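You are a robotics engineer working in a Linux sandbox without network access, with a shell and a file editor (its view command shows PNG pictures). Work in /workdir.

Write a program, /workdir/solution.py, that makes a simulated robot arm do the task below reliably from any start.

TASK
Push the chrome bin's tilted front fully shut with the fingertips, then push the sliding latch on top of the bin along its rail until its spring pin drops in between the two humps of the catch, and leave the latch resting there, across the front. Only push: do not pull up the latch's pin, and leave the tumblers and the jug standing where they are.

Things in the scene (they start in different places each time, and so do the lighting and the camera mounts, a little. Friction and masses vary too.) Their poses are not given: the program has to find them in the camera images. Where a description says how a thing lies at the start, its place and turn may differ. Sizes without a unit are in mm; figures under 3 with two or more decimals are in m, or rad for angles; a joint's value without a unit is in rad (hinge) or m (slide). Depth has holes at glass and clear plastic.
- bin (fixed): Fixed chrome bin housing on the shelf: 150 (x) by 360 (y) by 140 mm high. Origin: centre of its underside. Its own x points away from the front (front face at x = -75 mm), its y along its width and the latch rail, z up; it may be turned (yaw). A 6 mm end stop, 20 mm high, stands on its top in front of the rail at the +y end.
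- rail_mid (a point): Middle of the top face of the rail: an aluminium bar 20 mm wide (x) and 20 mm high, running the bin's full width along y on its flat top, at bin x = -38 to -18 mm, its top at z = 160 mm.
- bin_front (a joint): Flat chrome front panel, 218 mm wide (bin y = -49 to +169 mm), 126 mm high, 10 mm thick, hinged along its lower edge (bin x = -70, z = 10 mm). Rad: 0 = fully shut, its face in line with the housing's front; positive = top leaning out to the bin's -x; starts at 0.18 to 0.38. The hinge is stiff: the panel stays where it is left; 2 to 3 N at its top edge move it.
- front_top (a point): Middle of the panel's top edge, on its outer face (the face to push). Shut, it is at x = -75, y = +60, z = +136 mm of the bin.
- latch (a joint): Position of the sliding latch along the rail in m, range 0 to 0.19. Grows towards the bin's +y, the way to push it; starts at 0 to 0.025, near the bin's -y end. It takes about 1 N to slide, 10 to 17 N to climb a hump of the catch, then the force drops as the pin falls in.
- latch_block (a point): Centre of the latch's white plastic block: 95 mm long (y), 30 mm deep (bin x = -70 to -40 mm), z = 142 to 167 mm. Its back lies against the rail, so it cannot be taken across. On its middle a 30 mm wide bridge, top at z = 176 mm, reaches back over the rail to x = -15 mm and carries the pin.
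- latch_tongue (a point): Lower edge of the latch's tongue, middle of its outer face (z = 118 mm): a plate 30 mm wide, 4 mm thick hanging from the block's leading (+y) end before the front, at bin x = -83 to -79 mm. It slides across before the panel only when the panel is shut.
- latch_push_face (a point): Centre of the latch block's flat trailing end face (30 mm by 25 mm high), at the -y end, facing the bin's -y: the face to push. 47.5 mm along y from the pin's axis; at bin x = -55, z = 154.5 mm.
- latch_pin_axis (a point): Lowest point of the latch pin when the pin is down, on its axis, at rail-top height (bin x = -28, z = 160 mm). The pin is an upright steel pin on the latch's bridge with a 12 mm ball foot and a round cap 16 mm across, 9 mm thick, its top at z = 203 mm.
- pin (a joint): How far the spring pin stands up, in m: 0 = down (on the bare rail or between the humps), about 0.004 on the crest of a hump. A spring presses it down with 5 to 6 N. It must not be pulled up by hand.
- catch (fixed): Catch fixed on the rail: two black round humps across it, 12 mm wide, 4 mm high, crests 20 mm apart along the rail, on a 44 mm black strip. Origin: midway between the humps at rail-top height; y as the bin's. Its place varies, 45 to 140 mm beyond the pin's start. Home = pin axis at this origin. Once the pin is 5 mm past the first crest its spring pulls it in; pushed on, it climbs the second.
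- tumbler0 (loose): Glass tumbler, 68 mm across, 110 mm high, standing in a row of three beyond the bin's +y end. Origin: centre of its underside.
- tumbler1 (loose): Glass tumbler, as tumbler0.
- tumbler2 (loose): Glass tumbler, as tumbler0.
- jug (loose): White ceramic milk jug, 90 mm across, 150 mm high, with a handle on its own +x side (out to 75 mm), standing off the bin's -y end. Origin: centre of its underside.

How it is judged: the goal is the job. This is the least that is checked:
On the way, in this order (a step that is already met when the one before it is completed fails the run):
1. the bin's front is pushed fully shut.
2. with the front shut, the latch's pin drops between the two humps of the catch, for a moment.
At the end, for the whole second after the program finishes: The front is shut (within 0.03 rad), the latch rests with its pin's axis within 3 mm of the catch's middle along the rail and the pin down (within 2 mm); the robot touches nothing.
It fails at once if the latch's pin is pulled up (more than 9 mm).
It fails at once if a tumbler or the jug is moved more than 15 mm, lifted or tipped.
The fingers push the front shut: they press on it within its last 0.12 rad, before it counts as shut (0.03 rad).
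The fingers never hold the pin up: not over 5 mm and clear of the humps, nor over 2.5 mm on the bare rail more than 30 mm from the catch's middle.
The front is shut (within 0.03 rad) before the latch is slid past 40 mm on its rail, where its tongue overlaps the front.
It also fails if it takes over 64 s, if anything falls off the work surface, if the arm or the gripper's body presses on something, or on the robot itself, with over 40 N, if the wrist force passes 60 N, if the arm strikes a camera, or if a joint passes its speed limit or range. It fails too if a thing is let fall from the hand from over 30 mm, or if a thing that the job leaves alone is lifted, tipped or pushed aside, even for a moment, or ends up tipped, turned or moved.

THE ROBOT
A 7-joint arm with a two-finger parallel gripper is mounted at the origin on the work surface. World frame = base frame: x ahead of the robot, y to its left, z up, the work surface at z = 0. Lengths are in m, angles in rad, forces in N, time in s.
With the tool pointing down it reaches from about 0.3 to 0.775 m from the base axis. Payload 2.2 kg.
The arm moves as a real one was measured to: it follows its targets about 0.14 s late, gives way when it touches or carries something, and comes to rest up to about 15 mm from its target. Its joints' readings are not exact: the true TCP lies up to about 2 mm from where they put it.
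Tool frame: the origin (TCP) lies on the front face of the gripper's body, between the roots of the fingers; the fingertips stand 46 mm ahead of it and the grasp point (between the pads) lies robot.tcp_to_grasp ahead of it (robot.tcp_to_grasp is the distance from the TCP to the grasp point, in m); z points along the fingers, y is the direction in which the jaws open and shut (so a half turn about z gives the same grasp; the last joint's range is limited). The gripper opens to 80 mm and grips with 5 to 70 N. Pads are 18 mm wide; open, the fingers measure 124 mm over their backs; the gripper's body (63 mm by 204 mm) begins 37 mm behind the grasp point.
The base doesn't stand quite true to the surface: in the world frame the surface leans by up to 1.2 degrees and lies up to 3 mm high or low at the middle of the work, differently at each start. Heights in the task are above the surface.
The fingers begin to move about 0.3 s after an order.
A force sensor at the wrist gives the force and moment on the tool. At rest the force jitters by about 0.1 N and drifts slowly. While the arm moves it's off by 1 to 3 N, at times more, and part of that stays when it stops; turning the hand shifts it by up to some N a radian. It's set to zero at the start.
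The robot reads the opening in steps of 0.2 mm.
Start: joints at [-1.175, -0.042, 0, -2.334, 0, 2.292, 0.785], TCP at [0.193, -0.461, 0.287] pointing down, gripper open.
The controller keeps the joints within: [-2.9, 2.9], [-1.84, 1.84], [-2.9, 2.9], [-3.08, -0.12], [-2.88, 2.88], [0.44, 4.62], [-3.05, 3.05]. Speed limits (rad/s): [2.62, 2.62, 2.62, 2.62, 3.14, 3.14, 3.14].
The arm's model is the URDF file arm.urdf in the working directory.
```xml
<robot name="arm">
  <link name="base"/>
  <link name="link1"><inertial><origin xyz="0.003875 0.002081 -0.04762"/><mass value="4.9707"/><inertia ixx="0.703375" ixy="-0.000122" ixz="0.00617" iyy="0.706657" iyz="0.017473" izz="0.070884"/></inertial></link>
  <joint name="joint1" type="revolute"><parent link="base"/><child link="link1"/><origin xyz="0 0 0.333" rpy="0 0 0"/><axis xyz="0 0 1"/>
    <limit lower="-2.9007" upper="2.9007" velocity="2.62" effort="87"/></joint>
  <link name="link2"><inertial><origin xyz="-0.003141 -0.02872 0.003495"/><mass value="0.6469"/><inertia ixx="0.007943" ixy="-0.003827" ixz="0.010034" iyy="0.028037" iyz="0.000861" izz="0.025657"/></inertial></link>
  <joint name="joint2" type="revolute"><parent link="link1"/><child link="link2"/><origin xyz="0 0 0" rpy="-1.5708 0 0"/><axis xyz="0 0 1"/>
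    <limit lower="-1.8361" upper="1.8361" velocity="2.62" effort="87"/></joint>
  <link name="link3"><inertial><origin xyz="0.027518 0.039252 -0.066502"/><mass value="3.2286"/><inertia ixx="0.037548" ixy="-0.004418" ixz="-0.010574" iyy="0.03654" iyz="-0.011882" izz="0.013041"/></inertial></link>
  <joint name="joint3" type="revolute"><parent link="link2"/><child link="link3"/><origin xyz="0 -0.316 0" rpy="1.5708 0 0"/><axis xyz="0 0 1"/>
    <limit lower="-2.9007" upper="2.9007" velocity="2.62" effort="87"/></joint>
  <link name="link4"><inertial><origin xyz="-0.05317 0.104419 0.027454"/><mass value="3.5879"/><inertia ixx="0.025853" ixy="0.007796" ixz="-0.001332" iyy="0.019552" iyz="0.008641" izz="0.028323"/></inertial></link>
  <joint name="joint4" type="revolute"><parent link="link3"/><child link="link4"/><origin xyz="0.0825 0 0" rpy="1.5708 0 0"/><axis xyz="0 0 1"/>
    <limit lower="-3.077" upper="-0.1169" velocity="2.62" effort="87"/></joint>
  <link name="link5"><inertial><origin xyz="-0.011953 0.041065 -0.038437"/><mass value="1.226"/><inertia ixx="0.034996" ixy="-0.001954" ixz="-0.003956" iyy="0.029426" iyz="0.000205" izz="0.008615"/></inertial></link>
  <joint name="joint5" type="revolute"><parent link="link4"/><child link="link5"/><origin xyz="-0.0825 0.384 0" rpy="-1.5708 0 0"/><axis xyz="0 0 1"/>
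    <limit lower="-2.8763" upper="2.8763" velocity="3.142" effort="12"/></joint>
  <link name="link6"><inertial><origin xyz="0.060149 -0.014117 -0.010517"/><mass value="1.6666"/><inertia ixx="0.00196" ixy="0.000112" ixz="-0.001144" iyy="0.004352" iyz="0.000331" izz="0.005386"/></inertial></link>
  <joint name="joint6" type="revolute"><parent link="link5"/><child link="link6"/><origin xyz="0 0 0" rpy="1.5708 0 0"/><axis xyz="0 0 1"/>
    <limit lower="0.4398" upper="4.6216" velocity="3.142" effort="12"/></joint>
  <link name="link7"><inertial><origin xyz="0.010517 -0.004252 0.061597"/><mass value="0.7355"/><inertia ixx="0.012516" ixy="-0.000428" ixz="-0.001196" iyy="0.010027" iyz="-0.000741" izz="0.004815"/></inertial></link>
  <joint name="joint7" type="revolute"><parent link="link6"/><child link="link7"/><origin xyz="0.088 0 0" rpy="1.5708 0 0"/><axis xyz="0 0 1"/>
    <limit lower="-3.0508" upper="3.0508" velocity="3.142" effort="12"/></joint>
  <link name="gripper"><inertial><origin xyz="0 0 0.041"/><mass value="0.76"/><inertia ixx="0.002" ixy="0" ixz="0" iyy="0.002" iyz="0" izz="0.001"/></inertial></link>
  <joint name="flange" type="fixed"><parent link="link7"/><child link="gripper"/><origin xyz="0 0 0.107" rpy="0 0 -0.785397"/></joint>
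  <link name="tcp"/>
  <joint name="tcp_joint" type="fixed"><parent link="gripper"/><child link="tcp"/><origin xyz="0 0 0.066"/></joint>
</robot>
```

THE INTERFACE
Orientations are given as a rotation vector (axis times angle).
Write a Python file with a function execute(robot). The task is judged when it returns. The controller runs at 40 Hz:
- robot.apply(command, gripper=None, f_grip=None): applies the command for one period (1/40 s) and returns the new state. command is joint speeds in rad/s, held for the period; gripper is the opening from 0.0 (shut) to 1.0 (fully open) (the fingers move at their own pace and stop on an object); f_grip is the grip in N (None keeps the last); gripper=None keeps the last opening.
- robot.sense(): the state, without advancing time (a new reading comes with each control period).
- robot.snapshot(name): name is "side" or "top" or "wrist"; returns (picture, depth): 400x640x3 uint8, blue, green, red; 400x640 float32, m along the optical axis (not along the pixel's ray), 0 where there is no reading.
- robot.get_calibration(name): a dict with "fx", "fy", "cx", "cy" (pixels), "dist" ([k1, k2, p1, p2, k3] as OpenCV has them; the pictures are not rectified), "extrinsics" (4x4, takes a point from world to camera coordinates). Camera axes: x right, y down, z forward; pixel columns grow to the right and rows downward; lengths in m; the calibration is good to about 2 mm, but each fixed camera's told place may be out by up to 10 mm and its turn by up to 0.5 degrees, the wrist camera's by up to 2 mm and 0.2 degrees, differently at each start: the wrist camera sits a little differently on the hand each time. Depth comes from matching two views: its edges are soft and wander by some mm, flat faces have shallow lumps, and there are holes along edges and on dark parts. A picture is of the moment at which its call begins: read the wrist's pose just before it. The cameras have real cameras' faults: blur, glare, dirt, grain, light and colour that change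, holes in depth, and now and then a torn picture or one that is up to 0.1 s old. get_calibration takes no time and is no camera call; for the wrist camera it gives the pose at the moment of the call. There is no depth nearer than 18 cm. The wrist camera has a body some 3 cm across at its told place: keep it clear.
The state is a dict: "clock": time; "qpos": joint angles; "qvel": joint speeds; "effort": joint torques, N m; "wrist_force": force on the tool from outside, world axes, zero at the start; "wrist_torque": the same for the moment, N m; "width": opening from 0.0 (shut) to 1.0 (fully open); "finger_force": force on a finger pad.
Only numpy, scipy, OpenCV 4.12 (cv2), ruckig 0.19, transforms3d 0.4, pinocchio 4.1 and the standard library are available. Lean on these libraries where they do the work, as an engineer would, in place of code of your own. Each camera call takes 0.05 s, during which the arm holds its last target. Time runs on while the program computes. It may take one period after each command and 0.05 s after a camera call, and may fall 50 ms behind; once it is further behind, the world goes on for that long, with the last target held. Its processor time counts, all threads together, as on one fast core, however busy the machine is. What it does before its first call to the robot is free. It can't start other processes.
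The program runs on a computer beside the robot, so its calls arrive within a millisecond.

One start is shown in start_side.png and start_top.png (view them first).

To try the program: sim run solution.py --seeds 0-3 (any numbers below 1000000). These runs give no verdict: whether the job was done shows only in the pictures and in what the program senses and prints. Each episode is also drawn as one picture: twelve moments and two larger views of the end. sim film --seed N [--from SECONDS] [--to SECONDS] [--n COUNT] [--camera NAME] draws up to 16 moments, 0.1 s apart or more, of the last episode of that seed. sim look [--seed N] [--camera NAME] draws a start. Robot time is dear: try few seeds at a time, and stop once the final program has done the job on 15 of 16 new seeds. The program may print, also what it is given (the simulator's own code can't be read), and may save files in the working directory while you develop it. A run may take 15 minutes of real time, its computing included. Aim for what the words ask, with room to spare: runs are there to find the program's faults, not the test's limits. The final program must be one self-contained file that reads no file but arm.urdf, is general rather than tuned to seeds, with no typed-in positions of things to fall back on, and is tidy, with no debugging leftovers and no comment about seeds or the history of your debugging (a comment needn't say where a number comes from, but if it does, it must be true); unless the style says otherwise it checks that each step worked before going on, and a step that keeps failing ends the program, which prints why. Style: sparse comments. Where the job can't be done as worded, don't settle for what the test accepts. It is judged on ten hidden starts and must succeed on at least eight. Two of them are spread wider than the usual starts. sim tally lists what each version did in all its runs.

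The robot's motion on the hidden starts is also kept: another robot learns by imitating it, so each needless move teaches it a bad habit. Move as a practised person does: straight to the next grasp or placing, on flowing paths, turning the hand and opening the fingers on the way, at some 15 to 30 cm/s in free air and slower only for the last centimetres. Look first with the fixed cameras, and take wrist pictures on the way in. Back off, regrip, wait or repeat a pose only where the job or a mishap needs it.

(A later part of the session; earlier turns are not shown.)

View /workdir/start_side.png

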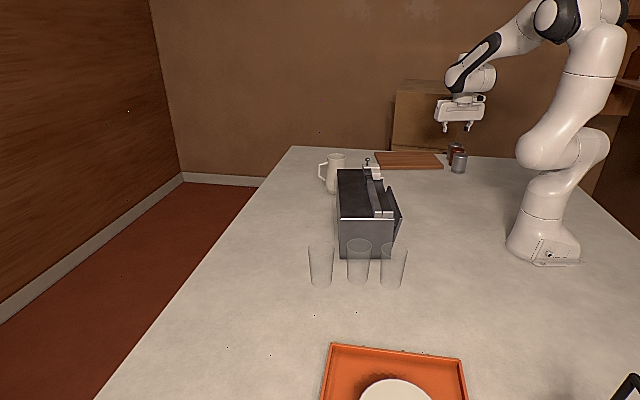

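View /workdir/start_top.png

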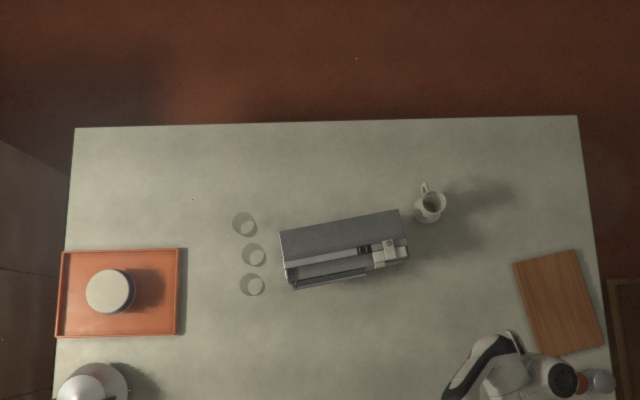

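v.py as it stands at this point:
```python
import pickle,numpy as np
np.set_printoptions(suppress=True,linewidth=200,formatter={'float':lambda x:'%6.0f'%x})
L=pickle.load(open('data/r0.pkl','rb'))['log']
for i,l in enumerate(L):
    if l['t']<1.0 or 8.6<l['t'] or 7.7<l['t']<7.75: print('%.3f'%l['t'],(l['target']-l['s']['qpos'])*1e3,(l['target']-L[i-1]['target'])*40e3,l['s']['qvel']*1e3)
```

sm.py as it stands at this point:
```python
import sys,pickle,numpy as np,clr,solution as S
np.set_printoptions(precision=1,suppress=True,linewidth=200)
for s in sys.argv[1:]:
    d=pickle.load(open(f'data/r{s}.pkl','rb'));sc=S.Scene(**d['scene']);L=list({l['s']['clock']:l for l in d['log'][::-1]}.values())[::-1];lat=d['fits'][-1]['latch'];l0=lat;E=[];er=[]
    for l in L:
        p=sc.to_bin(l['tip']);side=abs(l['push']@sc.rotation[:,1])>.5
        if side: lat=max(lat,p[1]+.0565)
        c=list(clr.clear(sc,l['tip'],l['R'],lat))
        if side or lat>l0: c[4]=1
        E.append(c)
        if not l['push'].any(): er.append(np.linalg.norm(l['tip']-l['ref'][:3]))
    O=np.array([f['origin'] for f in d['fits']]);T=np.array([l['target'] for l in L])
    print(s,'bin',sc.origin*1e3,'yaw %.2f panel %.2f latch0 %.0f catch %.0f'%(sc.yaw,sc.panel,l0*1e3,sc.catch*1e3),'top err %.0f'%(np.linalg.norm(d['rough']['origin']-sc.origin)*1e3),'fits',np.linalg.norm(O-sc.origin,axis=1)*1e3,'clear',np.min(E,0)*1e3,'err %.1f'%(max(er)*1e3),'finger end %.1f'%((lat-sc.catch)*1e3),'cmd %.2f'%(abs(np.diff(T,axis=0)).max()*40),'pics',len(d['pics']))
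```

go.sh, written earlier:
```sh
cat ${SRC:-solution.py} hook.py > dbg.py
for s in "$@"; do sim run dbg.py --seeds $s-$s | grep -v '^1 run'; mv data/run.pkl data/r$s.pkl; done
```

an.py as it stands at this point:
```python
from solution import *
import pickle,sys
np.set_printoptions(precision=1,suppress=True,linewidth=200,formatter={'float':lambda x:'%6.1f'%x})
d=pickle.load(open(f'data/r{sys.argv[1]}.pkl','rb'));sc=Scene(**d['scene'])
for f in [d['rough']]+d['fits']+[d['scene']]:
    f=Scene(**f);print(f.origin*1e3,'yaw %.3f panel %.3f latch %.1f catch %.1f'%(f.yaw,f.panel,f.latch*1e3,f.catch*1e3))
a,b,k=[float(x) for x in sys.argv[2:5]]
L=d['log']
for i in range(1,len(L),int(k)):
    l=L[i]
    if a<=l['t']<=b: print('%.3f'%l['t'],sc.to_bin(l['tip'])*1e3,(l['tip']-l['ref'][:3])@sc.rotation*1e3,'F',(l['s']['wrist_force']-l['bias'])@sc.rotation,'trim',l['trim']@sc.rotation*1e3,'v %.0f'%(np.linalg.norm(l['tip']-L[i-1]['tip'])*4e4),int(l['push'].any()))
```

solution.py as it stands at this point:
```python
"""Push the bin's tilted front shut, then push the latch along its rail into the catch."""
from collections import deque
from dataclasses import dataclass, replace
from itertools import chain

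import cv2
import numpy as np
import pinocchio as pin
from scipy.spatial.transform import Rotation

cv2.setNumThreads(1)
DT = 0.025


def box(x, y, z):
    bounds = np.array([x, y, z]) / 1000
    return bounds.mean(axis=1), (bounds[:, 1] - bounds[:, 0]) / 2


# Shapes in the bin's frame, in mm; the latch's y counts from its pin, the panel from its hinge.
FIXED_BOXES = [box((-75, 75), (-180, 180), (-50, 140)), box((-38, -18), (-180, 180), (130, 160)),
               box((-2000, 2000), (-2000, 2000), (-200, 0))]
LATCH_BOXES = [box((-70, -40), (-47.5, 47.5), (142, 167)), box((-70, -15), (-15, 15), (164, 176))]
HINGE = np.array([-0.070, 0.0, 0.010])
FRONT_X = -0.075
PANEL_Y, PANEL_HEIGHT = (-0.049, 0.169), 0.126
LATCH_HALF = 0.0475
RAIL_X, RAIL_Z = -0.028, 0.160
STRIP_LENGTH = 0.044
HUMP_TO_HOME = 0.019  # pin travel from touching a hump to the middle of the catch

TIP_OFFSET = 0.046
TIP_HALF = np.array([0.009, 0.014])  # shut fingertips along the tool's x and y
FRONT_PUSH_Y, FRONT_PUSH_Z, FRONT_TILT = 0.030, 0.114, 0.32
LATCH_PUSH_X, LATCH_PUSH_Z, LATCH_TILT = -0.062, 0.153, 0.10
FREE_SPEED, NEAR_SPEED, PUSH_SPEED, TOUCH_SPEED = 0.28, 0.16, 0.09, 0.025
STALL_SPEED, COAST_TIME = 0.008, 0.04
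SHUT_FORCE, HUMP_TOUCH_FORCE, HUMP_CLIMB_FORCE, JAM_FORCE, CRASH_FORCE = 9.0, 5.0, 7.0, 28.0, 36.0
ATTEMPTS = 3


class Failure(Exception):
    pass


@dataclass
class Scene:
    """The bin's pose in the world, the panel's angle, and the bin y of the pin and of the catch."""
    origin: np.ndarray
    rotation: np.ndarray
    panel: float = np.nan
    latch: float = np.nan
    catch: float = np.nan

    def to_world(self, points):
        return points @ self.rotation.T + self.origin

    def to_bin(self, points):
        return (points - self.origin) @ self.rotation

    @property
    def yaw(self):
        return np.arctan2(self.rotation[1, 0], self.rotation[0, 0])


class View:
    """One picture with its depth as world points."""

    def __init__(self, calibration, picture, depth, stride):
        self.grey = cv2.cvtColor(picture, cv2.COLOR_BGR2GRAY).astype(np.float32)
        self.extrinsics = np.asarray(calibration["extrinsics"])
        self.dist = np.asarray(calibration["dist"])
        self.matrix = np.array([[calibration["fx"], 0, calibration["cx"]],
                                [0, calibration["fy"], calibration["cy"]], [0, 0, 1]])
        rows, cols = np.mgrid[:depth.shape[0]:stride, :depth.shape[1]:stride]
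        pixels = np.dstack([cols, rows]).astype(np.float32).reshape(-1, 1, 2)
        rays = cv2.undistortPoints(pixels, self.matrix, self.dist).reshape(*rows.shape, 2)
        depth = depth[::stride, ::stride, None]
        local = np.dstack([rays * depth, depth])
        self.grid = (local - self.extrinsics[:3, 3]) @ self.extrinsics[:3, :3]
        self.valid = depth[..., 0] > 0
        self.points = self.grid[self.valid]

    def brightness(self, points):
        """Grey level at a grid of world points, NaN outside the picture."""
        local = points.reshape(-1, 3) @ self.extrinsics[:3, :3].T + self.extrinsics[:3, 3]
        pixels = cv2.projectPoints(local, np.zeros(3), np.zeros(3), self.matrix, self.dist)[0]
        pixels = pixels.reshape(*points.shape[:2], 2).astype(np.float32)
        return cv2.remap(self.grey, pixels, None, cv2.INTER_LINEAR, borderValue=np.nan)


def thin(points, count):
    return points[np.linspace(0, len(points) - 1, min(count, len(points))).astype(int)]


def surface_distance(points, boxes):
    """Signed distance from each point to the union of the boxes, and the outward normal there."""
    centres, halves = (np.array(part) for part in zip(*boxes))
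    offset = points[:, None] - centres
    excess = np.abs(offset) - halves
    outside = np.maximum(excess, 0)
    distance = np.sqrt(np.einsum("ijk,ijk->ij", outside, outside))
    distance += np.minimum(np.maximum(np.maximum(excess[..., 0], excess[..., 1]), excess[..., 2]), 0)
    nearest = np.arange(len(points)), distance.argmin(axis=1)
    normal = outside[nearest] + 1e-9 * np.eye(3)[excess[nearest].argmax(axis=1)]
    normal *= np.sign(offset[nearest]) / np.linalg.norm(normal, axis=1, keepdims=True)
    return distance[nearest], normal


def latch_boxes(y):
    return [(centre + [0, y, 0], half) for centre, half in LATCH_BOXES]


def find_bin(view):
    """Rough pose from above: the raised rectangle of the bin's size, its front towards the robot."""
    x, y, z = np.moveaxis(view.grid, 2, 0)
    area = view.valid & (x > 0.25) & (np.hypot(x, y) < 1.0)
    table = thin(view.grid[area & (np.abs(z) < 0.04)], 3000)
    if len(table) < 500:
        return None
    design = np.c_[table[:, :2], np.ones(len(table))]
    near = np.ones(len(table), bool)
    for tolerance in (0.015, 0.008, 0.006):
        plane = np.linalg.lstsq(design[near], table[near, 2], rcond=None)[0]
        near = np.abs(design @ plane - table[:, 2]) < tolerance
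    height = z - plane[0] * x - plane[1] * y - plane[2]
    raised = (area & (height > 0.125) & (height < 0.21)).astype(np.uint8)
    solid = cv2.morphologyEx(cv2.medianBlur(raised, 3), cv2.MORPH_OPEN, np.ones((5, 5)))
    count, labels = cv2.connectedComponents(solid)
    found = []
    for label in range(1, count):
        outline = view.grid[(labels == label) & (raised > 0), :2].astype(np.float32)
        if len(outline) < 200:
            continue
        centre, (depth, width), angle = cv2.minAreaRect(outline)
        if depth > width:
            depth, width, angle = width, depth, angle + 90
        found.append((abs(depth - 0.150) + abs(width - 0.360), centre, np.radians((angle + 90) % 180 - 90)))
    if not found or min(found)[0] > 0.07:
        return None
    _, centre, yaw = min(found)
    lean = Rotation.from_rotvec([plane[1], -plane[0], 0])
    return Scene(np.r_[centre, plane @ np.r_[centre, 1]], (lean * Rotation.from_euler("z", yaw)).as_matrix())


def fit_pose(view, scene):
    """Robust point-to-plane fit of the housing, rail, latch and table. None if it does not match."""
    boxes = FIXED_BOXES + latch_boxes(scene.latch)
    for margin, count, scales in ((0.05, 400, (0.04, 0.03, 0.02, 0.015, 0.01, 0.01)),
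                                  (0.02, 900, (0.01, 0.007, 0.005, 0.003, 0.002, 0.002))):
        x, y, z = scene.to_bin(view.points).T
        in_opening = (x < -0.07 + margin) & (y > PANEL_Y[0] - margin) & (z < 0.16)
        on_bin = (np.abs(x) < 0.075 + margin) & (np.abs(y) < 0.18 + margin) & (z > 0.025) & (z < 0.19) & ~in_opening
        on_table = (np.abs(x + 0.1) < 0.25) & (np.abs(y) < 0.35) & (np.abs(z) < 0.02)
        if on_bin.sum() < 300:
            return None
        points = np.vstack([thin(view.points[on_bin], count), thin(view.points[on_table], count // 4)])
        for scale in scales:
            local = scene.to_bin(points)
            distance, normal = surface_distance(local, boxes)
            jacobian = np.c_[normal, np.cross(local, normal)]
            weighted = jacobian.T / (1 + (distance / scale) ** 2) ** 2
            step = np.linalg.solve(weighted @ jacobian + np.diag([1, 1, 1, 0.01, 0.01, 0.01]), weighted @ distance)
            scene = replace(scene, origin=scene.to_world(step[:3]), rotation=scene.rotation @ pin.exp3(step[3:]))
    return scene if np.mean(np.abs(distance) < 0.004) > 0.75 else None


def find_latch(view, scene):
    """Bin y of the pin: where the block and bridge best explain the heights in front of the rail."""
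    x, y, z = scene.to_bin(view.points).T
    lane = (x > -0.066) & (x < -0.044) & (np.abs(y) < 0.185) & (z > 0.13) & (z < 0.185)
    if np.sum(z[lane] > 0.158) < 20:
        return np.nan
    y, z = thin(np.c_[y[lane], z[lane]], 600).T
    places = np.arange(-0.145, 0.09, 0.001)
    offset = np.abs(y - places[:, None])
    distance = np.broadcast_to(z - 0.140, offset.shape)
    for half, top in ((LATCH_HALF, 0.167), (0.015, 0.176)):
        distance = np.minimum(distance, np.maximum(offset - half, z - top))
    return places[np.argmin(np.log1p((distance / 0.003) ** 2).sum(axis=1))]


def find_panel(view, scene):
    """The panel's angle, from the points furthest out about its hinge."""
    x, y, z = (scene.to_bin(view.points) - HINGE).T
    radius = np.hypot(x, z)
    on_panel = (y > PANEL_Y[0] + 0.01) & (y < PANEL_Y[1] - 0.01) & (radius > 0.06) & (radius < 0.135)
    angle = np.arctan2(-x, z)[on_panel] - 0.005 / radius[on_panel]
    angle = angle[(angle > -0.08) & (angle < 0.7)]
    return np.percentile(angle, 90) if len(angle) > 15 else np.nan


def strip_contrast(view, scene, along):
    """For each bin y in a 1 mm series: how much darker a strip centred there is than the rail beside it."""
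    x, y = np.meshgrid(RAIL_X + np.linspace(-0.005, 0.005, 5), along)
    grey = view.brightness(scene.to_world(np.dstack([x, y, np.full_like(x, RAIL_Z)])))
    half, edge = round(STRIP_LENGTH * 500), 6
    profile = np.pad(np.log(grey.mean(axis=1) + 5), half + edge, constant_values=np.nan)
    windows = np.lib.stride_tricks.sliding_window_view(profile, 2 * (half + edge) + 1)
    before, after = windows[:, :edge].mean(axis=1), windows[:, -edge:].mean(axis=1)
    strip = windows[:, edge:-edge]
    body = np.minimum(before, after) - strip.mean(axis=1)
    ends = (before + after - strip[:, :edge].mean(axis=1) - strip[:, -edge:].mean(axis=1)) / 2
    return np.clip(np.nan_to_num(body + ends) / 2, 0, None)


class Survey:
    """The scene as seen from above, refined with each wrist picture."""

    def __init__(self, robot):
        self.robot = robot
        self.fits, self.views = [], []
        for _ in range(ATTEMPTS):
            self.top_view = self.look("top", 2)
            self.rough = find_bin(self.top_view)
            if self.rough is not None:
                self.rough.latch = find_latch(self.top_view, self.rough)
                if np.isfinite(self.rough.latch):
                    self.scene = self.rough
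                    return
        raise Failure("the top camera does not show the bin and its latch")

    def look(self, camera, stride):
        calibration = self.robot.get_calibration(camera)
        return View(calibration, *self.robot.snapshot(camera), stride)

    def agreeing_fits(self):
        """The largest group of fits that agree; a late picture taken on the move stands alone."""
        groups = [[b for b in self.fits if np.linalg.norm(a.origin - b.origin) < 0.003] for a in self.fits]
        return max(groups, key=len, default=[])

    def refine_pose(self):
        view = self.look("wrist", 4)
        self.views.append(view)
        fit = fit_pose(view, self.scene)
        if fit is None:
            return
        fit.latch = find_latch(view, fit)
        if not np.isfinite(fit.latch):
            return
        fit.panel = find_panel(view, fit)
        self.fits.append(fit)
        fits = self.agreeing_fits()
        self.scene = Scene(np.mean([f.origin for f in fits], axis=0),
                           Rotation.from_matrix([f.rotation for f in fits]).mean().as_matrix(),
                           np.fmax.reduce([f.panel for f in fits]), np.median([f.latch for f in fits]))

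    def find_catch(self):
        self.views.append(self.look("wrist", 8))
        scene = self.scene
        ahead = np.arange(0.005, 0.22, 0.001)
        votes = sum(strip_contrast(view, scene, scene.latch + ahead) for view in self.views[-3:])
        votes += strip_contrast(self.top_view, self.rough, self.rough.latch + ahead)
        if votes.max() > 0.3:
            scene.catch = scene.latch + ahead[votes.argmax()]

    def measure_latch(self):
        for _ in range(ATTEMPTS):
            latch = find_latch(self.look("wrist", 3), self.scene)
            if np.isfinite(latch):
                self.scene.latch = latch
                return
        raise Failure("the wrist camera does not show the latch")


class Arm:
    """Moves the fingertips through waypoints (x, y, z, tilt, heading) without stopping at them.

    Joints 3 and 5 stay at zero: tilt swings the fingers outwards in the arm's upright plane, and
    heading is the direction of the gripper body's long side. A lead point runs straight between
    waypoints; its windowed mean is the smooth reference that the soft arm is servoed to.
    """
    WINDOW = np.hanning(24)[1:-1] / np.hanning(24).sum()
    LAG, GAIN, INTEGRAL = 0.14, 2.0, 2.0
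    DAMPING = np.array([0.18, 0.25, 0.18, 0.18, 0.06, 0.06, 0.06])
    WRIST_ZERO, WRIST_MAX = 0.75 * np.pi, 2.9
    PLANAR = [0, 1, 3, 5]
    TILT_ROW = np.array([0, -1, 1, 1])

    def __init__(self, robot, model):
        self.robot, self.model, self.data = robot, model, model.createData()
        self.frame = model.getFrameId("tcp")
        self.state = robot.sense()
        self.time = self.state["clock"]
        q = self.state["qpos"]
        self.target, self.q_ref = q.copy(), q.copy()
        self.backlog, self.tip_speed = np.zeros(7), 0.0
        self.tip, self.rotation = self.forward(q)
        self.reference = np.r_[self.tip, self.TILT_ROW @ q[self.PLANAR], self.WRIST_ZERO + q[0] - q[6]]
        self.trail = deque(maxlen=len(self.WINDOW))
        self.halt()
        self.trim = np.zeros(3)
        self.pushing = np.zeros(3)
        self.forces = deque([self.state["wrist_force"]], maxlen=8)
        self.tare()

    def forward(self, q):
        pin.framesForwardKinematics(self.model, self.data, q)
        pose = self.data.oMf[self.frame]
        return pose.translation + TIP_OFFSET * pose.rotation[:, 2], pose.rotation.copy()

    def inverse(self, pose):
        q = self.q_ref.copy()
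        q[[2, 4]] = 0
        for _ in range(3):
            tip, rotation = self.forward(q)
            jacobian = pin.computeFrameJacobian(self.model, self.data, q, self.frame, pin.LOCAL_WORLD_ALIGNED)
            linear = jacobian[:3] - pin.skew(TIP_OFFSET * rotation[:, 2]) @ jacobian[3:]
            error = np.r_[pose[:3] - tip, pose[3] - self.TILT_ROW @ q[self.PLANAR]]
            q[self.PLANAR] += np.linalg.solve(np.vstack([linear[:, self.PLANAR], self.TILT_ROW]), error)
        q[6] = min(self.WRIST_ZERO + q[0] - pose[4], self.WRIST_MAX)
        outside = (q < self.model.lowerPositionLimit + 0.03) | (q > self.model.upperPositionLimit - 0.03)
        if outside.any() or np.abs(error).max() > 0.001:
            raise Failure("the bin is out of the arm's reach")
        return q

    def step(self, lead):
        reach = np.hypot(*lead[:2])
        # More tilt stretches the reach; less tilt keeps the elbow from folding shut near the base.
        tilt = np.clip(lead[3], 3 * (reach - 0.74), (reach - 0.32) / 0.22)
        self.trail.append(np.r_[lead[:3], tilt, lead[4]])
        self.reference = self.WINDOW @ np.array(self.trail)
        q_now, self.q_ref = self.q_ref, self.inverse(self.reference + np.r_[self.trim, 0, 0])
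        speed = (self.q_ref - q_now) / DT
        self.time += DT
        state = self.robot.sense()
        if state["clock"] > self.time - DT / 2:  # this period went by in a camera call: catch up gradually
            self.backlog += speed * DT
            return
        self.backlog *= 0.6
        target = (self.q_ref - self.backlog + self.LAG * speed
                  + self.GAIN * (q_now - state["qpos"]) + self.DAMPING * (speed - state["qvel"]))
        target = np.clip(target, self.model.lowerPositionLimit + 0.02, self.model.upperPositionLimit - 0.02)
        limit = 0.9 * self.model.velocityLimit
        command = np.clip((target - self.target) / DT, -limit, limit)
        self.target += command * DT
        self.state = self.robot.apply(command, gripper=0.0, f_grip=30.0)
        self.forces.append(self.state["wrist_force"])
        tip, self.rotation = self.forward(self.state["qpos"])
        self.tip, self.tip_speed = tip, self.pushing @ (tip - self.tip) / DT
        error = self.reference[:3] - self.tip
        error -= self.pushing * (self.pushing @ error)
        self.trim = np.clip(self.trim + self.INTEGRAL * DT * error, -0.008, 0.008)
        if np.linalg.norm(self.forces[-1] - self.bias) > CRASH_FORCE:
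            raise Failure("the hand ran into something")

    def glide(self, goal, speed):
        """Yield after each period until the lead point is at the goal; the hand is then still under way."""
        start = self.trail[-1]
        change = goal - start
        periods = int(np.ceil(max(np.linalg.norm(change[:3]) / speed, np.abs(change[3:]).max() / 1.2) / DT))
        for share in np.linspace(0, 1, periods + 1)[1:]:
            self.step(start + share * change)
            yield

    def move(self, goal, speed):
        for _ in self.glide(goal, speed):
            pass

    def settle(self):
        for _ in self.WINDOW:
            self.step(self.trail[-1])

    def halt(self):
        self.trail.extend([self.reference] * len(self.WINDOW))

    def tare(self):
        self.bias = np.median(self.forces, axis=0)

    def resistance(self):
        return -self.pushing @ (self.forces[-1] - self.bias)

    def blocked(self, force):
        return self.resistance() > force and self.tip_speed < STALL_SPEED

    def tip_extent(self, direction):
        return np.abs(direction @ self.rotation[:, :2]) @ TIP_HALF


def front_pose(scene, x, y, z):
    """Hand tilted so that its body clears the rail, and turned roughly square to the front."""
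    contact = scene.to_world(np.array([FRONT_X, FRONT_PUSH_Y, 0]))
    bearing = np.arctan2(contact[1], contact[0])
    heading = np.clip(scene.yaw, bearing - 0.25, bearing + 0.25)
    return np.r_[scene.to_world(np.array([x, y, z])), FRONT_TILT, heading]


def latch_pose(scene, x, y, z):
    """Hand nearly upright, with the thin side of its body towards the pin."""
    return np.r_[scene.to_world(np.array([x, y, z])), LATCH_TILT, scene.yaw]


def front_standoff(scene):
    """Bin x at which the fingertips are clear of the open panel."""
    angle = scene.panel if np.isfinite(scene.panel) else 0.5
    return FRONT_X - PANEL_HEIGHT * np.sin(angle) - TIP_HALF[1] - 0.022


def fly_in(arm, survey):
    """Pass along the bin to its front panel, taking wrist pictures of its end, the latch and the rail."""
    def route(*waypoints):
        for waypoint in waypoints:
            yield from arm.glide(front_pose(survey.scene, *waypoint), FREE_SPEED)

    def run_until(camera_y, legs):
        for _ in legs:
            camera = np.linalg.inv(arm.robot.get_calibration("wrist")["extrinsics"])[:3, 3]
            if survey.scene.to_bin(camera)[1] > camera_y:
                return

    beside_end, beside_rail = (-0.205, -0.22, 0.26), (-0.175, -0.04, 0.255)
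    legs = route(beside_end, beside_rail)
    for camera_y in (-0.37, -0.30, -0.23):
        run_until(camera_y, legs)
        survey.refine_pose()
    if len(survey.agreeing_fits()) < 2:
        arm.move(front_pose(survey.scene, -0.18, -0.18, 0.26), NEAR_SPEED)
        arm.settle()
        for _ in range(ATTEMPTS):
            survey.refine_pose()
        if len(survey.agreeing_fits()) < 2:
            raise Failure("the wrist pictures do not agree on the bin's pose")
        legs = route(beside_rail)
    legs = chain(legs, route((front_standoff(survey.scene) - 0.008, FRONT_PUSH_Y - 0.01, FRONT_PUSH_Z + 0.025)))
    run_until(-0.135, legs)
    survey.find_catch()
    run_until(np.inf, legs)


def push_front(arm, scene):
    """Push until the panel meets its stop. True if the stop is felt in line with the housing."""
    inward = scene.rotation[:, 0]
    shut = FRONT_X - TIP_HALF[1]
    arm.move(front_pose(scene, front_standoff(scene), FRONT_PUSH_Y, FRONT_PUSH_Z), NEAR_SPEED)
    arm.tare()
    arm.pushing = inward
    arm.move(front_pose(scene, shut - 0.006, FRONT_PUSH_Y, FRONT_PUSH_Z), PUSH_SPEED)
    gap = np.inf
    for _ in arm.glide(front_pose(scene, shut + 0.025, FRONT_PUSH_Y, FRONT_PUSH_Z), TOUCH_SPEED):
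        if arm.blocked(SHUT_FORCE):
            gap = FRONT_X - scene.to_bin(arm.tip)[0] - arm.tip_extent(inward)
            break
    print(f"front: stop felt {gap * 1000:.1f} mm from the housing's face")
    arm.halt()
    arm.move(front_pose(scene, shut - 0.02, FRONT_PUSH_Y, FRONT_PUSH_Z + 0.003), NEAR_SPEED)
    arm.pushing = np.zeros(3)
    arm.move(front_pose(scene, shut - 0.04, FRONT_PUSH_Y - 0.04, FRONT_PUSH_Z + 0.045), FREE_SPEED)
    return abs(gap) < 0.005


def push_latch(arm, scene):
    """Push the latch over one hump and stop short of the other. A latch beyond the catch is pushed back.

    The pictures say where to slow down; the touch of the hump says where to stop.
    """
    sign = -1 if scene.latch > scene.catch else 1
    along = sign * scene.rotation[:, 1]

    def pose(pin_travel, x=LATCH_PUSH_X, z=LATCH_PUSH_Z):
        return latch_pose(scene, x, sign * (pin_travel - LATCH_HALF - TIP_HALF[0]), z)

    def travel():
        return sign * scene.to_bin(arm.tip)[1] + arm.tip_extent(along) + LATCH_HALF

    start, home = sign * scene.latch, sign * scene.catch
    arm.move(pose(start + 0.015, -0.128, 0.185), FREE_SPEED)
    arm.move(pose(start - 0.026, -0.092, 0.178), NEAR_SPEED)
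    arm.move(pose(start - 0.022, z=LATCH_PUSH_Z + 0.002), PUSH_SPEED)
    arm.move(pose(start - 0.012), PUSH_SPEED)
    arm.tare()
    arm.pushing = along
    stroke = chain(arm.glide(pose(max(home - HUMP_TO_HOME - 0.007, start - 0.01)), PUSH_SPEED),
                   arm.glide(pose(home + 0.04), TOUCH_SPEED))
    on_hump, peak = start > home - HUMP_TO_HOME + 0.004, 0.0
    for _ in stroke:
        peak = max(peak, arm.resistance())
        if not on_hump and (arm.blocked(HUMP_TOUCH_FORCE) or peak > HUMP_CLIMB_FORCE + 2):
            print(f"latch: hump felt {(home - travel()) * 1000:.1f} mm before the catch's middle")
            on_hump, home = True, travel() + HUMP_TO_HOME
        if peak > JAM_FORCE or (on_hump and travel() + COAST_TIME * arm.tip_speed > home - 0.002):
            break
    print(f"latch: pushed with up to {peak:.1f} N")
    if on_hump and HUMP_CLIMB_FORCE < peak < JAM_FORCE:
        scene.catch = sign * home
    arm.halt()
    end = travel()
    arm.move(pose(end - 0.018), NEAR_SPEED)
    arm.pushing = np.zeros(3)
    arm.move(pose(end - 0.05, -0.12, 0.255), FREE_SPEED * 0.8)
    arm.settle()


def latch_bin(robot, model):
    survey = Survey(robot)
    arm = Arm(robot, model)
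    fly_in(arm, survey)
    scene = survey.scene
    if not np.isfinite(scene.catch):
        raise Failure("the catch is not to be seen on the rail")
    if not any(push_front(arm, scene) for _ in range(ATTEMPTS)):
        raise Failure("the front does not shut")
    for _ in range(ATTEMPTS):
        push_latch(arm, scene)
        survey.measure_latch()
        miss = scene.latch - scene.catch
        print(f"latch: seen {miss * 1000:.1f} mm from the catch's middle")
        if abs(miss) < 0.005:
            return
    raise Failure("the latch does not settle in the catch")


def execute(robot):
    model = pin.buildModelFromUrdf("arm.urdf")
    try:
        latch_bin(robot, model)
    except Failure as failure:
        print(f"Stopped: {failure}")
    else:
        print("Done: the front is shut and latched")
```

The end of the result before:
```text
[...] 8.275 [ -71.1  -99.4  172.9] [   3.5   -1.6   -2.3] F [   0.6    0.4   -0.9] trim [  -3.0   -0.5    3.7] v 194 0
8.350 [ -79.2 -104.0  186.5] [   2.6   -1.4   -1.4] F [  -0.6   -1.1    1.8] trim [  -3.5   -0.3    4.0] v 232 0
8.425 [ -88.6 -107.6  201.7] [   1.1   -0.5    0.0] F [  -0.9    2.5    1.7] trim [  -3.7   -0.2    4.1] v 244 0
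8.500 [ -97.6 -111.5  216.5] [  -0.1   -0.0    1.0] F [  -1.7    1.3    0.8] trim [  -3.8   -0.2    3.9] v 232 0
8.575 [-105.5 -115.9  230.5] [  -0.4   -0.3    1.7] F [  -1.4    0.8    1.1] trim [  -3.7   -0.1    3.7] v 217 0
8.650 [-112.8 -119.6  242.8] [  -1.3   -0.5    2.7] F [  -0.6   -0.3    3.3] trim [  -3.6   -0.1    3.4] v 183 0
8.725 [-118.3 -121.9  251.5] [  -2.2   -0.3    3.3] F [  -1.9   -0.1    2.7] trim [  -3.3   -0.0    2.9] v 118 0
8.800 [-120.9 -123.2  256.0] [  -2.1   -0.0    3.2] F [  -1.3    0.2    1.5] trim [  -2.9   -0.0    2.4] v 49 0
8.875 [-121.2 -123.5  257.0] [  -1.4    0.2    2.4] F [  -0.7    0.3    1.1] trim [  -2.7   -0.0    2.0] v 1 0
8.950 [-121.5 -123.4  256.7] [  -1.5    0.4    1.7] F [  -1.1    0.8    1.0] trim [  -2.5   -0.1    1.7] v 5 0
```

```bash
cd /workdir; python3 an.py 1 2.5 20 2; cat > v.py <<'E'
from solution import *
import pickle
t=[]
for s in (1,4,6):
    d=pickle.load(open(f'data/r{s}.pkl','rb'));sc=Scene(**d['scene'])
    print([round(find_panel(View(*a[:3],a[3] if i==0 else 4),sc if i else Scene(**d['rough'])),2) for i,a in enumerate(d['pics'])])
    im=[a[1] for a in d['pics'][1:]];im+=[im[0]*0]*(5-len(im));t.append(np.hstack(im[:5]))
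cv2.imwrite('a.png',cv2.resize(np.vstack(t),None,fx=.6,fy=.6,interpolation=cv2.INTER_AREA))
E
python3 v.py
```

View /workdir/a.png

```text
[ 593.7  107.0   -2.5] yaw 0.184 panel nan latch -111.0 catch nan
[ 603.1   91.7    0.4] yaw 0.198 panel nan latch -111.0 catch nan
[ 603.0   91.6    0.6] yaw 0.199 panel 0.046 latch -111.0 catch nan
[ 603.1   91.7    0.5] yaw 0.198 panel 0.046 latch -111.0 catch -29.0
2.550 [-169.9   -9.3  224.5] [  -4.9    2.6    4.3] F [  -2.0    1.8   -0.3] trim [   0.8    0.2   -0.1] v 255 0
2.600 [-164.0   -5.7  213.2] [  -4.4    1.4    3.6] F [  -2.6    1.4    1.6] trim [   1.3    0.1   -0.5] v 269 0
2.650 [-157.9   -2.4  201.2] [  -3.8    0.2    2.7] F [  -1.0   -0.0    1.6] trim [   1.7    0.0   -0.8] v 281 0
2.700 [-151.4    1.4  189.1] [  -2.8   -0.3    1.9] F [  -1.9   -2.2    1.5] trim [   2.0    0.0   -1.0] v 286 0
2.750 [-144.9    5.6  177.2] [  -1.9   -0.3    1.2] F [  -1.9   -0.7    2.4] trim [   2.2    0.1   -1.2] v 281 0
2.800 [-139.1    9.9  165.7] [  -1.3   -0.2    0.5] F [  -2.0   -0.6    2.0] trim [   2.3    0.1   -1.2] v 269 0
2.850 [-133.9   13.8  154.7] [  -0.8   -0.1   -0.3] F [  -0.6   -0.4   -0.4] trim [   2.4    0.1   -1.2] v 251 0
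2.900 [-129.1   17.4  144.7] [  -0.3   -0.2   -0.9] F [  -0.3    1.3   -2.1] trim [   2.4    0.1   -1.1] v 227 1
2.950 [-124.9   20.7  135.8] [   0.2   -0.1   -1.4] F [  -1.5    0.4   -2.0] trim [   2.4    0.1   -1.0] v 200 1
3.000 [-121.4   23.6  128.2] [   0.4    0.0   -1.9] F [  -1.1    0.5   -2.8] trim [   2.4    0.1   -0.8] v 169 1
[np.float64(0.37), nan, nan, np.float64(0.02), np.float64(0.35)]
[np.float64(0.29), nan, nan, np.float64(0.28), np.float64(0.28), np.float64(0.01)]
[np.float64(0.3), nan, nan, np.float64(0.33), np.float64(0.33), np.float64(-0.0)]
```

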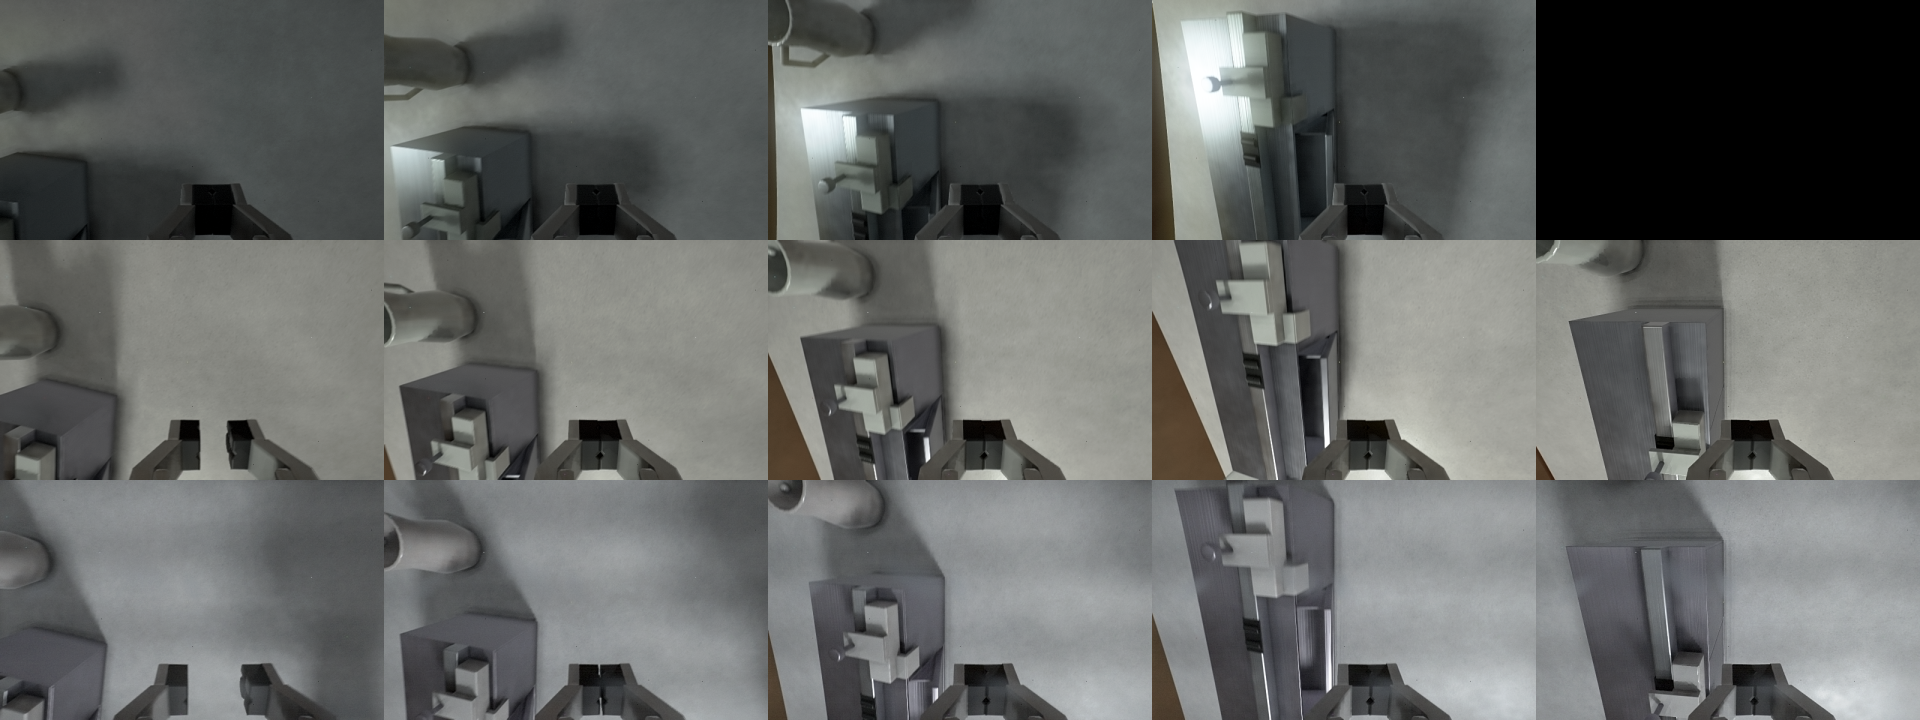

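```bash
cd /workdir; python3 - <<'E'
s=open('solution.py').read()
def rep(a,b):
    global s
    assert s.count(a)==1,a
    s=s.replace(a,b)
rep('        fit.panel = find_panel(view, fit)\n','')
rep('np.fmax.reduce([f.panel for f in fits]), np.median([f.latch for f in fits]))','latch=np.median([f.latch for f in fits]))')
rep('''    def find_catch(self):
        self.views.append(self.look("wrist", 8))
        scene = self.scene
''','''    def find_panel_and_catch(self):
        self.views.append(self.look("wrist", 4))
        scene = self.scene
        scene.panel = np.fmax(find_panel(self.views[-1], scene), find_panel(self.top_view, self.rough))
''')
rep('survey.find_catch()','survey.find_panel_and_catch()')
rep('''def front_standoff(scene):
    """Bin x at which the fingertips are clear of the open panel."""
    angle = scene.panel if np.isfinite(scene.panel) else 0.5
''','''def front_standoff(angle):
    """Bin x at which the fingertips are clear of the open panel. A partly hidden panel reads as nearly shut."""
    if not PANEL_OPENINGS[0] < angle < PANEL_OPENINGS[1]:
        angle = PANEL_OPENINGS[1]
''')
rep('''    legs = chain(legs, route((front_standoff(survey.scene) - 0.008, FRONT_PUSH_Y - 0.01, FRONT_PUSH_Z + 0.025)))
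''','''    legs = chain(legs, route(before_panel))
''')
rep('''    beside_end, beside_rail = (-0.205, -0.22, 0.26), (-0.175, -0.04, 0.255)
''','''    beside_end, beside_rail = (-0.20, -0.22, 0.26), (-0.18, -0.04, 0.255)
    before_panel = (front_standoff(PANEL_OPENINGS[1]), FRONT_PUSH_Y - 0.01, FRONT_PUSH_Z + 0.025)
''')
rep('front_standoff(scene), FRONT','front_standoff(scene.panel), FRONT')
rep('(-0.37, -0.30, -0.23)','(-0.345, -0.285, -0.225)')
rep('LATCH_HALF = ','PANEL_OPENINGS = (0.15, 0.48)\nLATCH_HALF = ')
a=s.index('        if state["clock"] > self.time');b=s.index('        self.target += command')
s=s[:a]+'''        if state["clock"] > self.time - DT / 2:  # this period went by in a camera call
            self.interrupted = True
            return
        target = (self.q_ref + self.LAG * speed + self.GAIN * (q_now - state["qpos"])
                  + self.DAMPING * (speed - state["qvel"]))
        target = np.clip(target, self.model.lowerPositionLimit + 0.02, self.model.upperPositionLimit - 0.02)
        if self.interrupted:  # make up the lost way gradually
            self.backlog, self.interrupted = target - self.target - speed * DT, False
        self.backlog *= 0.8
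        limit = 0.9 * self.model.velocityLimit
        command = np.clip((target - self.backlog - self.target) / DT, -limit, limit)
'''+s[b:]
rep('self.backlog, self.tip_speed = np.zeros(7), 0.0','self.backlog, self.interrupted, self.tip_speed = np.zeros(7), False, 0.0')
rep('''            raise Failure("the hand ran into something")
''','''            self.relax()
            raise Failure("the hand ran into something")

    def relax(self):
        """Take the target back to where the arm is, so that it stops pressing."""
        command = (self.state["qpos"] - self.target) / (4 * DT)
        for _ in range(4):
            self.robot.apply(command)
''')
open('solution.py','w').write(s)
E
cat > fin.py <<'E'
from solution import *
import pickle,sys
t=[]
for s in sys.argv[1:]:
    d=pickle.load(open(f'data/r{s}.pkl','rb'));sc=Scene(**d['scene']);v=View(*d['pics'][-1][:3],4)
    ys=np.arange(sc.latch-.04,sc.latch-.012,.00025);x,y=np.meshgrid(RAIL_X+np.linspace(-.002,.006,5),ys)
    p=np.log(v.brightness(sc.to_world(np.dstack([x,y,x*0+.1603]))).mean(1)+5);g=np.nan_to_num(p[:-6]-p[6:]);e=ys[g.argmax()+3]
    print(s,'latch - (strip end + 22) = %.1f mm'%((sc.latch-e-.022)*1e3),'step %.2f'%g.max(),'panel %.3f'%find_panel(v,sc))
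E
sh go.sh 1 3 5 7; python3 sm.py 1 3 5 7; python3 fin.py 4 6 1 3 5 7;python3 an.py 1 1 2.6 1
```

```text
seed 1: ran (10.47 s)
  peaks (forces smoothed over 0.04 s; joint_speed as a share of its limit): {'wrist_N': 17.73, 'joint_speed': 0.39}
  printed:
    front: stop felt 2.3 mm from the housing's face
    latch: hump felt 17.6 mm before the catch's middle
    latch: pushed with up to 18.6 N
    latch: seen -1.4 mm from the catch's middle
    Done: the front is shut and latched
seed 1 drawn, picture: /workdir/pics/film_16_1.png
seed 3: ran (10.45 s)
  peaks (forces smoothed over 0.04 s; joint_speed as a share of its limit): {'wrist_N': 17.71, 'joint_speed': 0.38}
  printed:
    front: stop felt 1.1 mm from the housing's face
    latch: hump felt 15.8 mm before the catch's middle
    latch: pushed with up to 18.1 N
    latch: seen -1.2 mm from the catch's middle
    Done: the front is shut and latched
seed 3 drawn, picture: /workdir/pics/film_17_3.png
seed 5: ran (10.45 s)
  peaks (forces smoothed over 0.04 s; joint_speed as a share of its limit): {'wrist_N': 18.28, 'joint_speed': 0.32}
  printed:
    front: stop felt 0.8 mm from the housing's face
    latch: hump felt 13.7 mm before the catch's middle
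    latch: pushed with up to 18.7 N
    latch: seen -2.3 mm from the catch's middle
    Done: the front is shut and latched
seed 5 drawn, picture: /workdir/pics/film_18_5.png
seed 7: ran (10.77 s)
  peaks (forces smoothed over 0.04 s; joint_speed as a share of its limit): {'wrist_N': 16.59, 'joint_speed': 0.37}
  printed:
    front: stop felt 0.4 mm from the housing's face
    latch: hump felt 17.0 mm before the catch's middle
    latch: pushed with up to 17.3 N
    latch: seen -3.0 mm from the catch's middle
    Done: the front is shut and latched
seed 7 drawn, picture: /workdir/pics/film_19_7.png
1 bin [603.3  91.8   0.3] yaw 0.20 panel 0.37 latch0 -112 catch -29 top err 18 fits [0.2 0.1 0.2] clear [19.5 15.  34.6  5.9 22.5] err 10.2 finger end -1.2 cmd 2.36 pics 6
3 bin [617.   32.   -2.2] yaw 0.04 panel 0.34 latch0 -115 catch -27 top err 10 fits [0.1 0.1 0.2] clear [16.3 15.1 31.2  5.9 22.7] err 9.8 finger end -0.9 cmd 2.36 pics 6
5 bin [708.6 -41.8  -2.4] yaw -0.10 panel 0.32 latch0 -108 catch -29 top err 5 fits [0.7 0.1 0.7] clear [18.2 14.9 32.1  6.5 22.8] err 8.9 finger end 0.0 cmd 1.84 pics 6
7 bin [635.1  94.4   2.7] yaw -0.12 panel 0.19 latch0 -117 catch 4 top err 2 fits [0.3 0.1 0.4] clear [14.5 16.  23.3  7.2 23.4] err 10.5 finger end -1.8 cmd 1.99 pics 6
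4 latch - (strip end + 22) = 0.5 mm step 1.76 panel 0.005
6 latch - (strip end + 22) = -0.8 mm step 1.05 panel -0.001
1 latch - (strip end + 22) = -0.3 mm step 0.99 panel 0.007
3 latch - (strip end + 22) = 1.0 mm step 2.20 panel -0.001
5 latch - (strip end + 22) = 1.2 mm step 1.81 panel 0.004
7 latch - (strip end + 22) = -1.0 mm step 1.39 panel 0.003
[ 593.7  107.0   -2.5] yaw 0.184 panel nan latch -111.0 catch nan
[ 603.3   91.8    0.2] yaw 0.198 panel nan latch -112.0 catch nan
[ 603.3   91.8    0.3] yaw 0.196 panel nan latch -112.0 catch nan
[ 603.3   91.8    0.5] yaw 0.197 panel nan latch -112.0 catch nan
[ 603.3   91.8    0.3] yaw 0.197 panel 0.374 latch -30.0 catch -28.6
1.000 [-368.3 -338.3  243.6] [   1.0    0.9   -0.3] F [  -0.7   -0.4    2.0] trim [  -0.9    2.3    1.8] v 275 0
1.025 [-363.1 -333.8  244.0] [   0.9    0.9   -0.2] F [  -1.6    0.1    0.3] trim [  -1.0    2.3    1.8] v 276 0
1.050 [-357.8 -329.3  244.5] [   0.9    0.9   -0.2] F [  -2.5    0.4    2.2] trim [  -1.0    2.2    1.8] v 276 0
1.075 [-352.6 -324.9  244.9] [   0.8    0.9   -0.1] F [  -2.2    1.4    1.3] trim [  -1.1    2.2    1.8] v 276 0
1.100 [-347.4 -320.4  245.4] [   0.8    0.9   -0.1] F [  -2.7    0.9    0.3] trim [  -1.1    2.2    1.8] v 276 0
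1.125 [-342.1 -315.9  245.8] [   0.7    1.0   -0.1] F [  -2.0    0.3   -0.1] trim [  -1.2    2.1    1.9] v 276 0
1.150 [-336.9 -311.4  246.2] [   0.6    1.0   -0.1] F [  -3.0   -0.4   -1.8] trim [  -1.2    2.1    1.9] v 276 0
1.175 [-331.7 -306.9  246.5] [   0.6    1.0   -0.1] F [  -3.1    0.1   -2.1] trim [  -1.2    2.0    1.9] v 276 0
1.200 [-326.4 -302.4  246.9] [   0.6    1.0   -0.1] F [  -0.8    0.4   -0.6] trim [  -1.2    2.0    1.9] v 276 0
1.225 [-321.2 -298.0  247.4] [   0.5    1.0   -0.0] F [  -2.1    0.9    0.6] trim [  -1.3    1.9    1.9] v 276 0
1.250 [-315.9 -293.5  247.8] [   0.5    1.0    0.0] F [  -0.9    0.6    0.7] trim [  -1.3    1.9    1.9] v 276 0
1.275 [-310.7 -289.1  248.2] [   0.4    1.0    0.0] F [  -0.1    1.6    1.9] trim [  -1.3    1.8    1.9] v 276 0
1.300 [-305.4 -284.6  248.6] [   0.4    1.0    0.1] F [  -1.8    0.5    2.9] trim [  -1.3    1.7    1.9] v 277 0
1.325 [-300.2 -280.1  249.0] [   0.4    1.1    0.1] F [  -0.3    0.6    1.5] trim [  -1.4    1.7    1.9] v 277 0
1.350 [-294.9 -275.6  249.4] [   0.3    1.1    0.1] F [  -1.2    0.5    1.5] trim [  -1.4    1.6    1.9] v 276 0
1.375 [-289.7 -271.2  249.8] [   0.3    1.1    0.1] F [   0.5    1.5    1.5] trim [  -1.4    1.6    1.8] v 275 0
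1.400 [-284.5 -266.7  250.3] [   0.2    1.1    0.1] F [   0.5    0.9   -0.5] trim [  -1.4    1.5    1.8] v 275 0
1.425 [-284.5 -266.7  250.3] [  -5.1   -3.4   -0.3] F [   0.5    0.9   -0.5] trim [  -1.4    1.5    1.8] v 0 0
1.450 [-284.5 -266.7  250.3] [ -10.4   -7.8   -0.7] F [   0.5    0.9   -0.5] trim [  -1.4    1.5    1.8] v 0 0
1.475 [-269.8 -253.4  251.9] [  -1.0    1.0    0.5] F [   1.3    2.6    0.9] trim [  -1.3    1.5    1.8] v 795 0
1.500 [-265.7 -249.4  252.3] [  -2.1    0.6    0.6] F [  -1.0    0.6    0.1] trim [  -1.2    1.5    1.8] v 231 0
1.525 [-261.6 -245.5  252.9] [  -3.3    0.0    0.8] F [  -1.7   -0.3    0.8] trim [  -1.1    1.5    1.7] v 226 0
1.550 [-257.2 -241.4  253.6] [  -4.2   -0.4    1.1] F [  -2.7    0.1    0.6] trim [  -0.9    1.5    1.7] v 243 0
1.575 [-252.1 -236.9  254.4] [  -4.3   -0.4    1.5] F [  -2.8    0.9   -1.1] trim [  -0.6    1.5    1.6] v 273 0
1.600 [-246.6 -231.8  255.1] [  -3.9    0.1    1.9] F [  -2.6    2.6   -0.8] trim [  -0.5    1.5    1.5] v 301 0
1.625 [-241.0 -226.3  255.5] [  -3.2    1.0    1.9] F [  -1.9    2.2   -0.4] trim [  -0.3    1.4    1.4] v 316 0
1.650 [-241.0 -226.3  255.5] [  -8.0   -3.8    1.6] F [  -1.9    2.2   -0.4] trim [  -0.3    1.4    1.4] v 0 0
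1.675 [-241.0 -226.3  255.5] [ -12.5   -8.7    1.3] F [  -1.9    2.2   -0.4] trim [  -0.3    1.4    1.4] v 0 0
1.700 [-225.9 -210.4  255.4] [  -1.7    2.2    0.9] F [  -1.8    1.3   -0.0] trim [  -0.2    1.3    1.4] v 878 0
1.725 [-222.0 -206.0  255.1] [  -1.7    1.4    0.3] F [  -2.6    1.1    0.1] trim [  -0.1    1.3    1.4] v 236 0
1.750 [-218.4 -201.8  254.9] [  -1.7    0.2   -0.1] F [  -2.1    0.6   -0.8] trim [  -0.0    1.2    1.4] v 220 0
1.775 [-214.8 -197.4  254.8] [  -1.4   -1.1   -0.4] F [  -3.0   -0.5   -0.1] trim [   0.0    1.3    1.4] v 226 0
1.800 [-211.3 -192.4  254.9] [  -0.8   -1.8   -0.4] F [  -3.0    0.2    1.7] trim [   0.1    1.4    1.4] v 247 0
1.825 [-207.9 -186.5  255.1] [   0.2   -1.9   -0.3] F [  -0.9    0.3    3.2] trim [   0.1    1.5    1.4] v 273 0
1.850 [-204.5 -180.0  255.3] [   1.3   -1.6   -0.1] F [  -0.1    0.3    4.6] trim [  -0.0    1.6    1.4] v 293 0
1.875 [-201.4 -173.1  255.4] [   2.5   -1.2   -0.1] F [   0.0    1.4    3.8] trim [  -0.1    1.6    1.4] v 300 0
1.900 [-198.9 -166.2  255.2] [   3.3   -0.7   -0.4] F [   0.4    1.2    2.8] trim [  -0.3    1.7    1.5] v 296 0
1.925 [-197.1 -159.3  254.8] [   3.7   -0.4   -0.7] F [   1.0   -0.1    1.1] trim [  -0.5    1.7    1.5] v 287 0
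1.950 [-197.1 -159.3  254.8] [   2.3   -7.1   -0.7] F [   1.0   -0.1    1.1] trim [  -0.5    1.7    1.5] v 0 0
1.975 [-197.1 -159.3  254.8] [   1.1  -13.8   -0.7] F [   1.0   -0.1    1.1] trim [  -0.5    1.7    1.5] v 0 0
2.000 [-194.4 -139.8  254.1] [   2.5   -1.1   -1.3] F [  -0.6    2.2   -1.0] trim [  -0.6    1.7    1.6] v 787 0
2.025 [-194.2 -134.2  254.3] [   1.6   -2.3   -1.1] F [  -2.0    0.5   -0.6] trim [  -0.7    1.9    1.6] v 223 0
2.050 [-194.0 -128.7  254.5] [   0.6   -3.6   -0.8] F [  -2.5   -0.8    0.7] trim [  -0.7    2.0    1.7] v 221 0
2.075 [-193.6 -122.6  254.8] [  -0.2   -4.3   -0.5] F [  -1.3   -2.0    0.5] trim [  -0.7    2.2    1.7] v 245 0
2.100 [-192.8 -115.5  255.0] [  -0.5   -4.0   -0.3] F [  -2.6   -1.6    0.3] trim [  -0.7    2.4    1.7] v 285 0
2.125 [-191.6 -107.5  255.0] [  -0.5   -2.8   -0.2] F [  -2.7    1.7    0.9] trim [  -0.7    2.6    1.7] v 322 0
2.150 [-190.1  -99.1  255.0] [  -0.2   -1.1   -0.1] F [  -0.7    2.8   -0.2] trim [  -0.6    2.6    1.7] v 342 0
2.175 [-188.6  -90.8  254.9] [   0.2    0.5   -0.0] F [   1.9    3.4   -0.1] trim [  -0.7    2.6    1.7] v 339 0
2.200 [-187.2  -83.0  254.8] [   0.4    1.7    0.2] F [   0.6    3.2   -1.6] trim [  -0.7    2.5    1.7] v 317 0
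2.225 [-186.0  -75.9  254.5] [   0.5    2.3    0.4] F [   2.1    2.2    0.1] trim [  -0.7    2.4    1.7] v 289 0
2.250 [-185.1  -69.4  254.0] [   0.4    2.4    0.7] F [   1.2    1.2   -0.0] trim [  -0.7    2.3    1.7] v 262 0
2.275 [-184.4  -63.4  253.2] [   0.0    2.3    1.1] F [   1.4    0.6    2.0] trim [  -0.7    2.2    1.6] v 245 0
2.300 [-184.4  -63.4  253.2] [  -1.0   -3.6    2.7] F [   1.4    0.6    2.0] trim [  -0.7    2.2    1.6] v 0 0
2.325 [-184.4  -63.4  253.2] [  -2.0   -9.1    4.7] F [   1.4    0.6    2.0] trim [  -0.7    2.2    1.6] v 0 0
2.350 [-183.7  -46.7  249.5] [  -2.3    2.2    3.6] F [  -1.0    2.0    1.3] trim [  -0.6    2.1    1.4] v 682 0
2.375 [-183.9  -42.0  248.0] [  -3.3    2.0    5.1] F [  -1.3    1.1    2.0] trim [  -0.4    2.0    1.2] v 199 0
2.400 [-184.0  -37.6  246.0] [  -4.2    1.7    6.7] F [  -1.6   -1.0    3.9] trim [  -0.2    1.9    0.8] v 192 0
2.425 [-183.8  -33.4  243.3] [  -4.8    1.6    8.1] F [  -2.2   -0.9    3.5] trim [   0.0    1.8    0.4] v 201 0
2.450 [-183.6  -29.2  239.3] [  -5.2    1.6    8.7] F [  -2.4   -1.5    4.7] trim [   0.3    1.7   -0.0] v 232 0
2.475 [-183.2  -25.1  233.9] [  -5.5    1.9    8.2] F [  -2.2    0.2    2.2] trim [   0.5    1.6   -0.4] v 271 0
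2.500 [-182.4  -21.3  227.6] [  -5.4    2.1    7.2] F [  -1.2    1.6    1.4] trim [   0.8    1.5   -0.8] v 298 0
2.525 [-181.0  -17.8  221.0] [  -4.6    2.1    6.3] F [  -3.6    2.8    1.7] trim [   1.0    1.4   -1.1] v 304 0
2.550 [-179.0  -14.7  214.6] [  -3.2    1.9    5.7] F [  -2.7    1.4   -2.1] trim [   1.2    1.3   -1.4] v 297 0
2.575 [-176.8  -11.8  208.3] [  -1.6    1.5    5.4] F [  -1.1    2.2   -0.9] trim [   1.3    1.3   -1.6] v 289 0
2.600 [-174.9   -9.1  201.9] [  -0.3    1.0    5.0] F [  -0.8    1.2    2.4] trim [   1.3    1.2   -1.9] v 289 0
```

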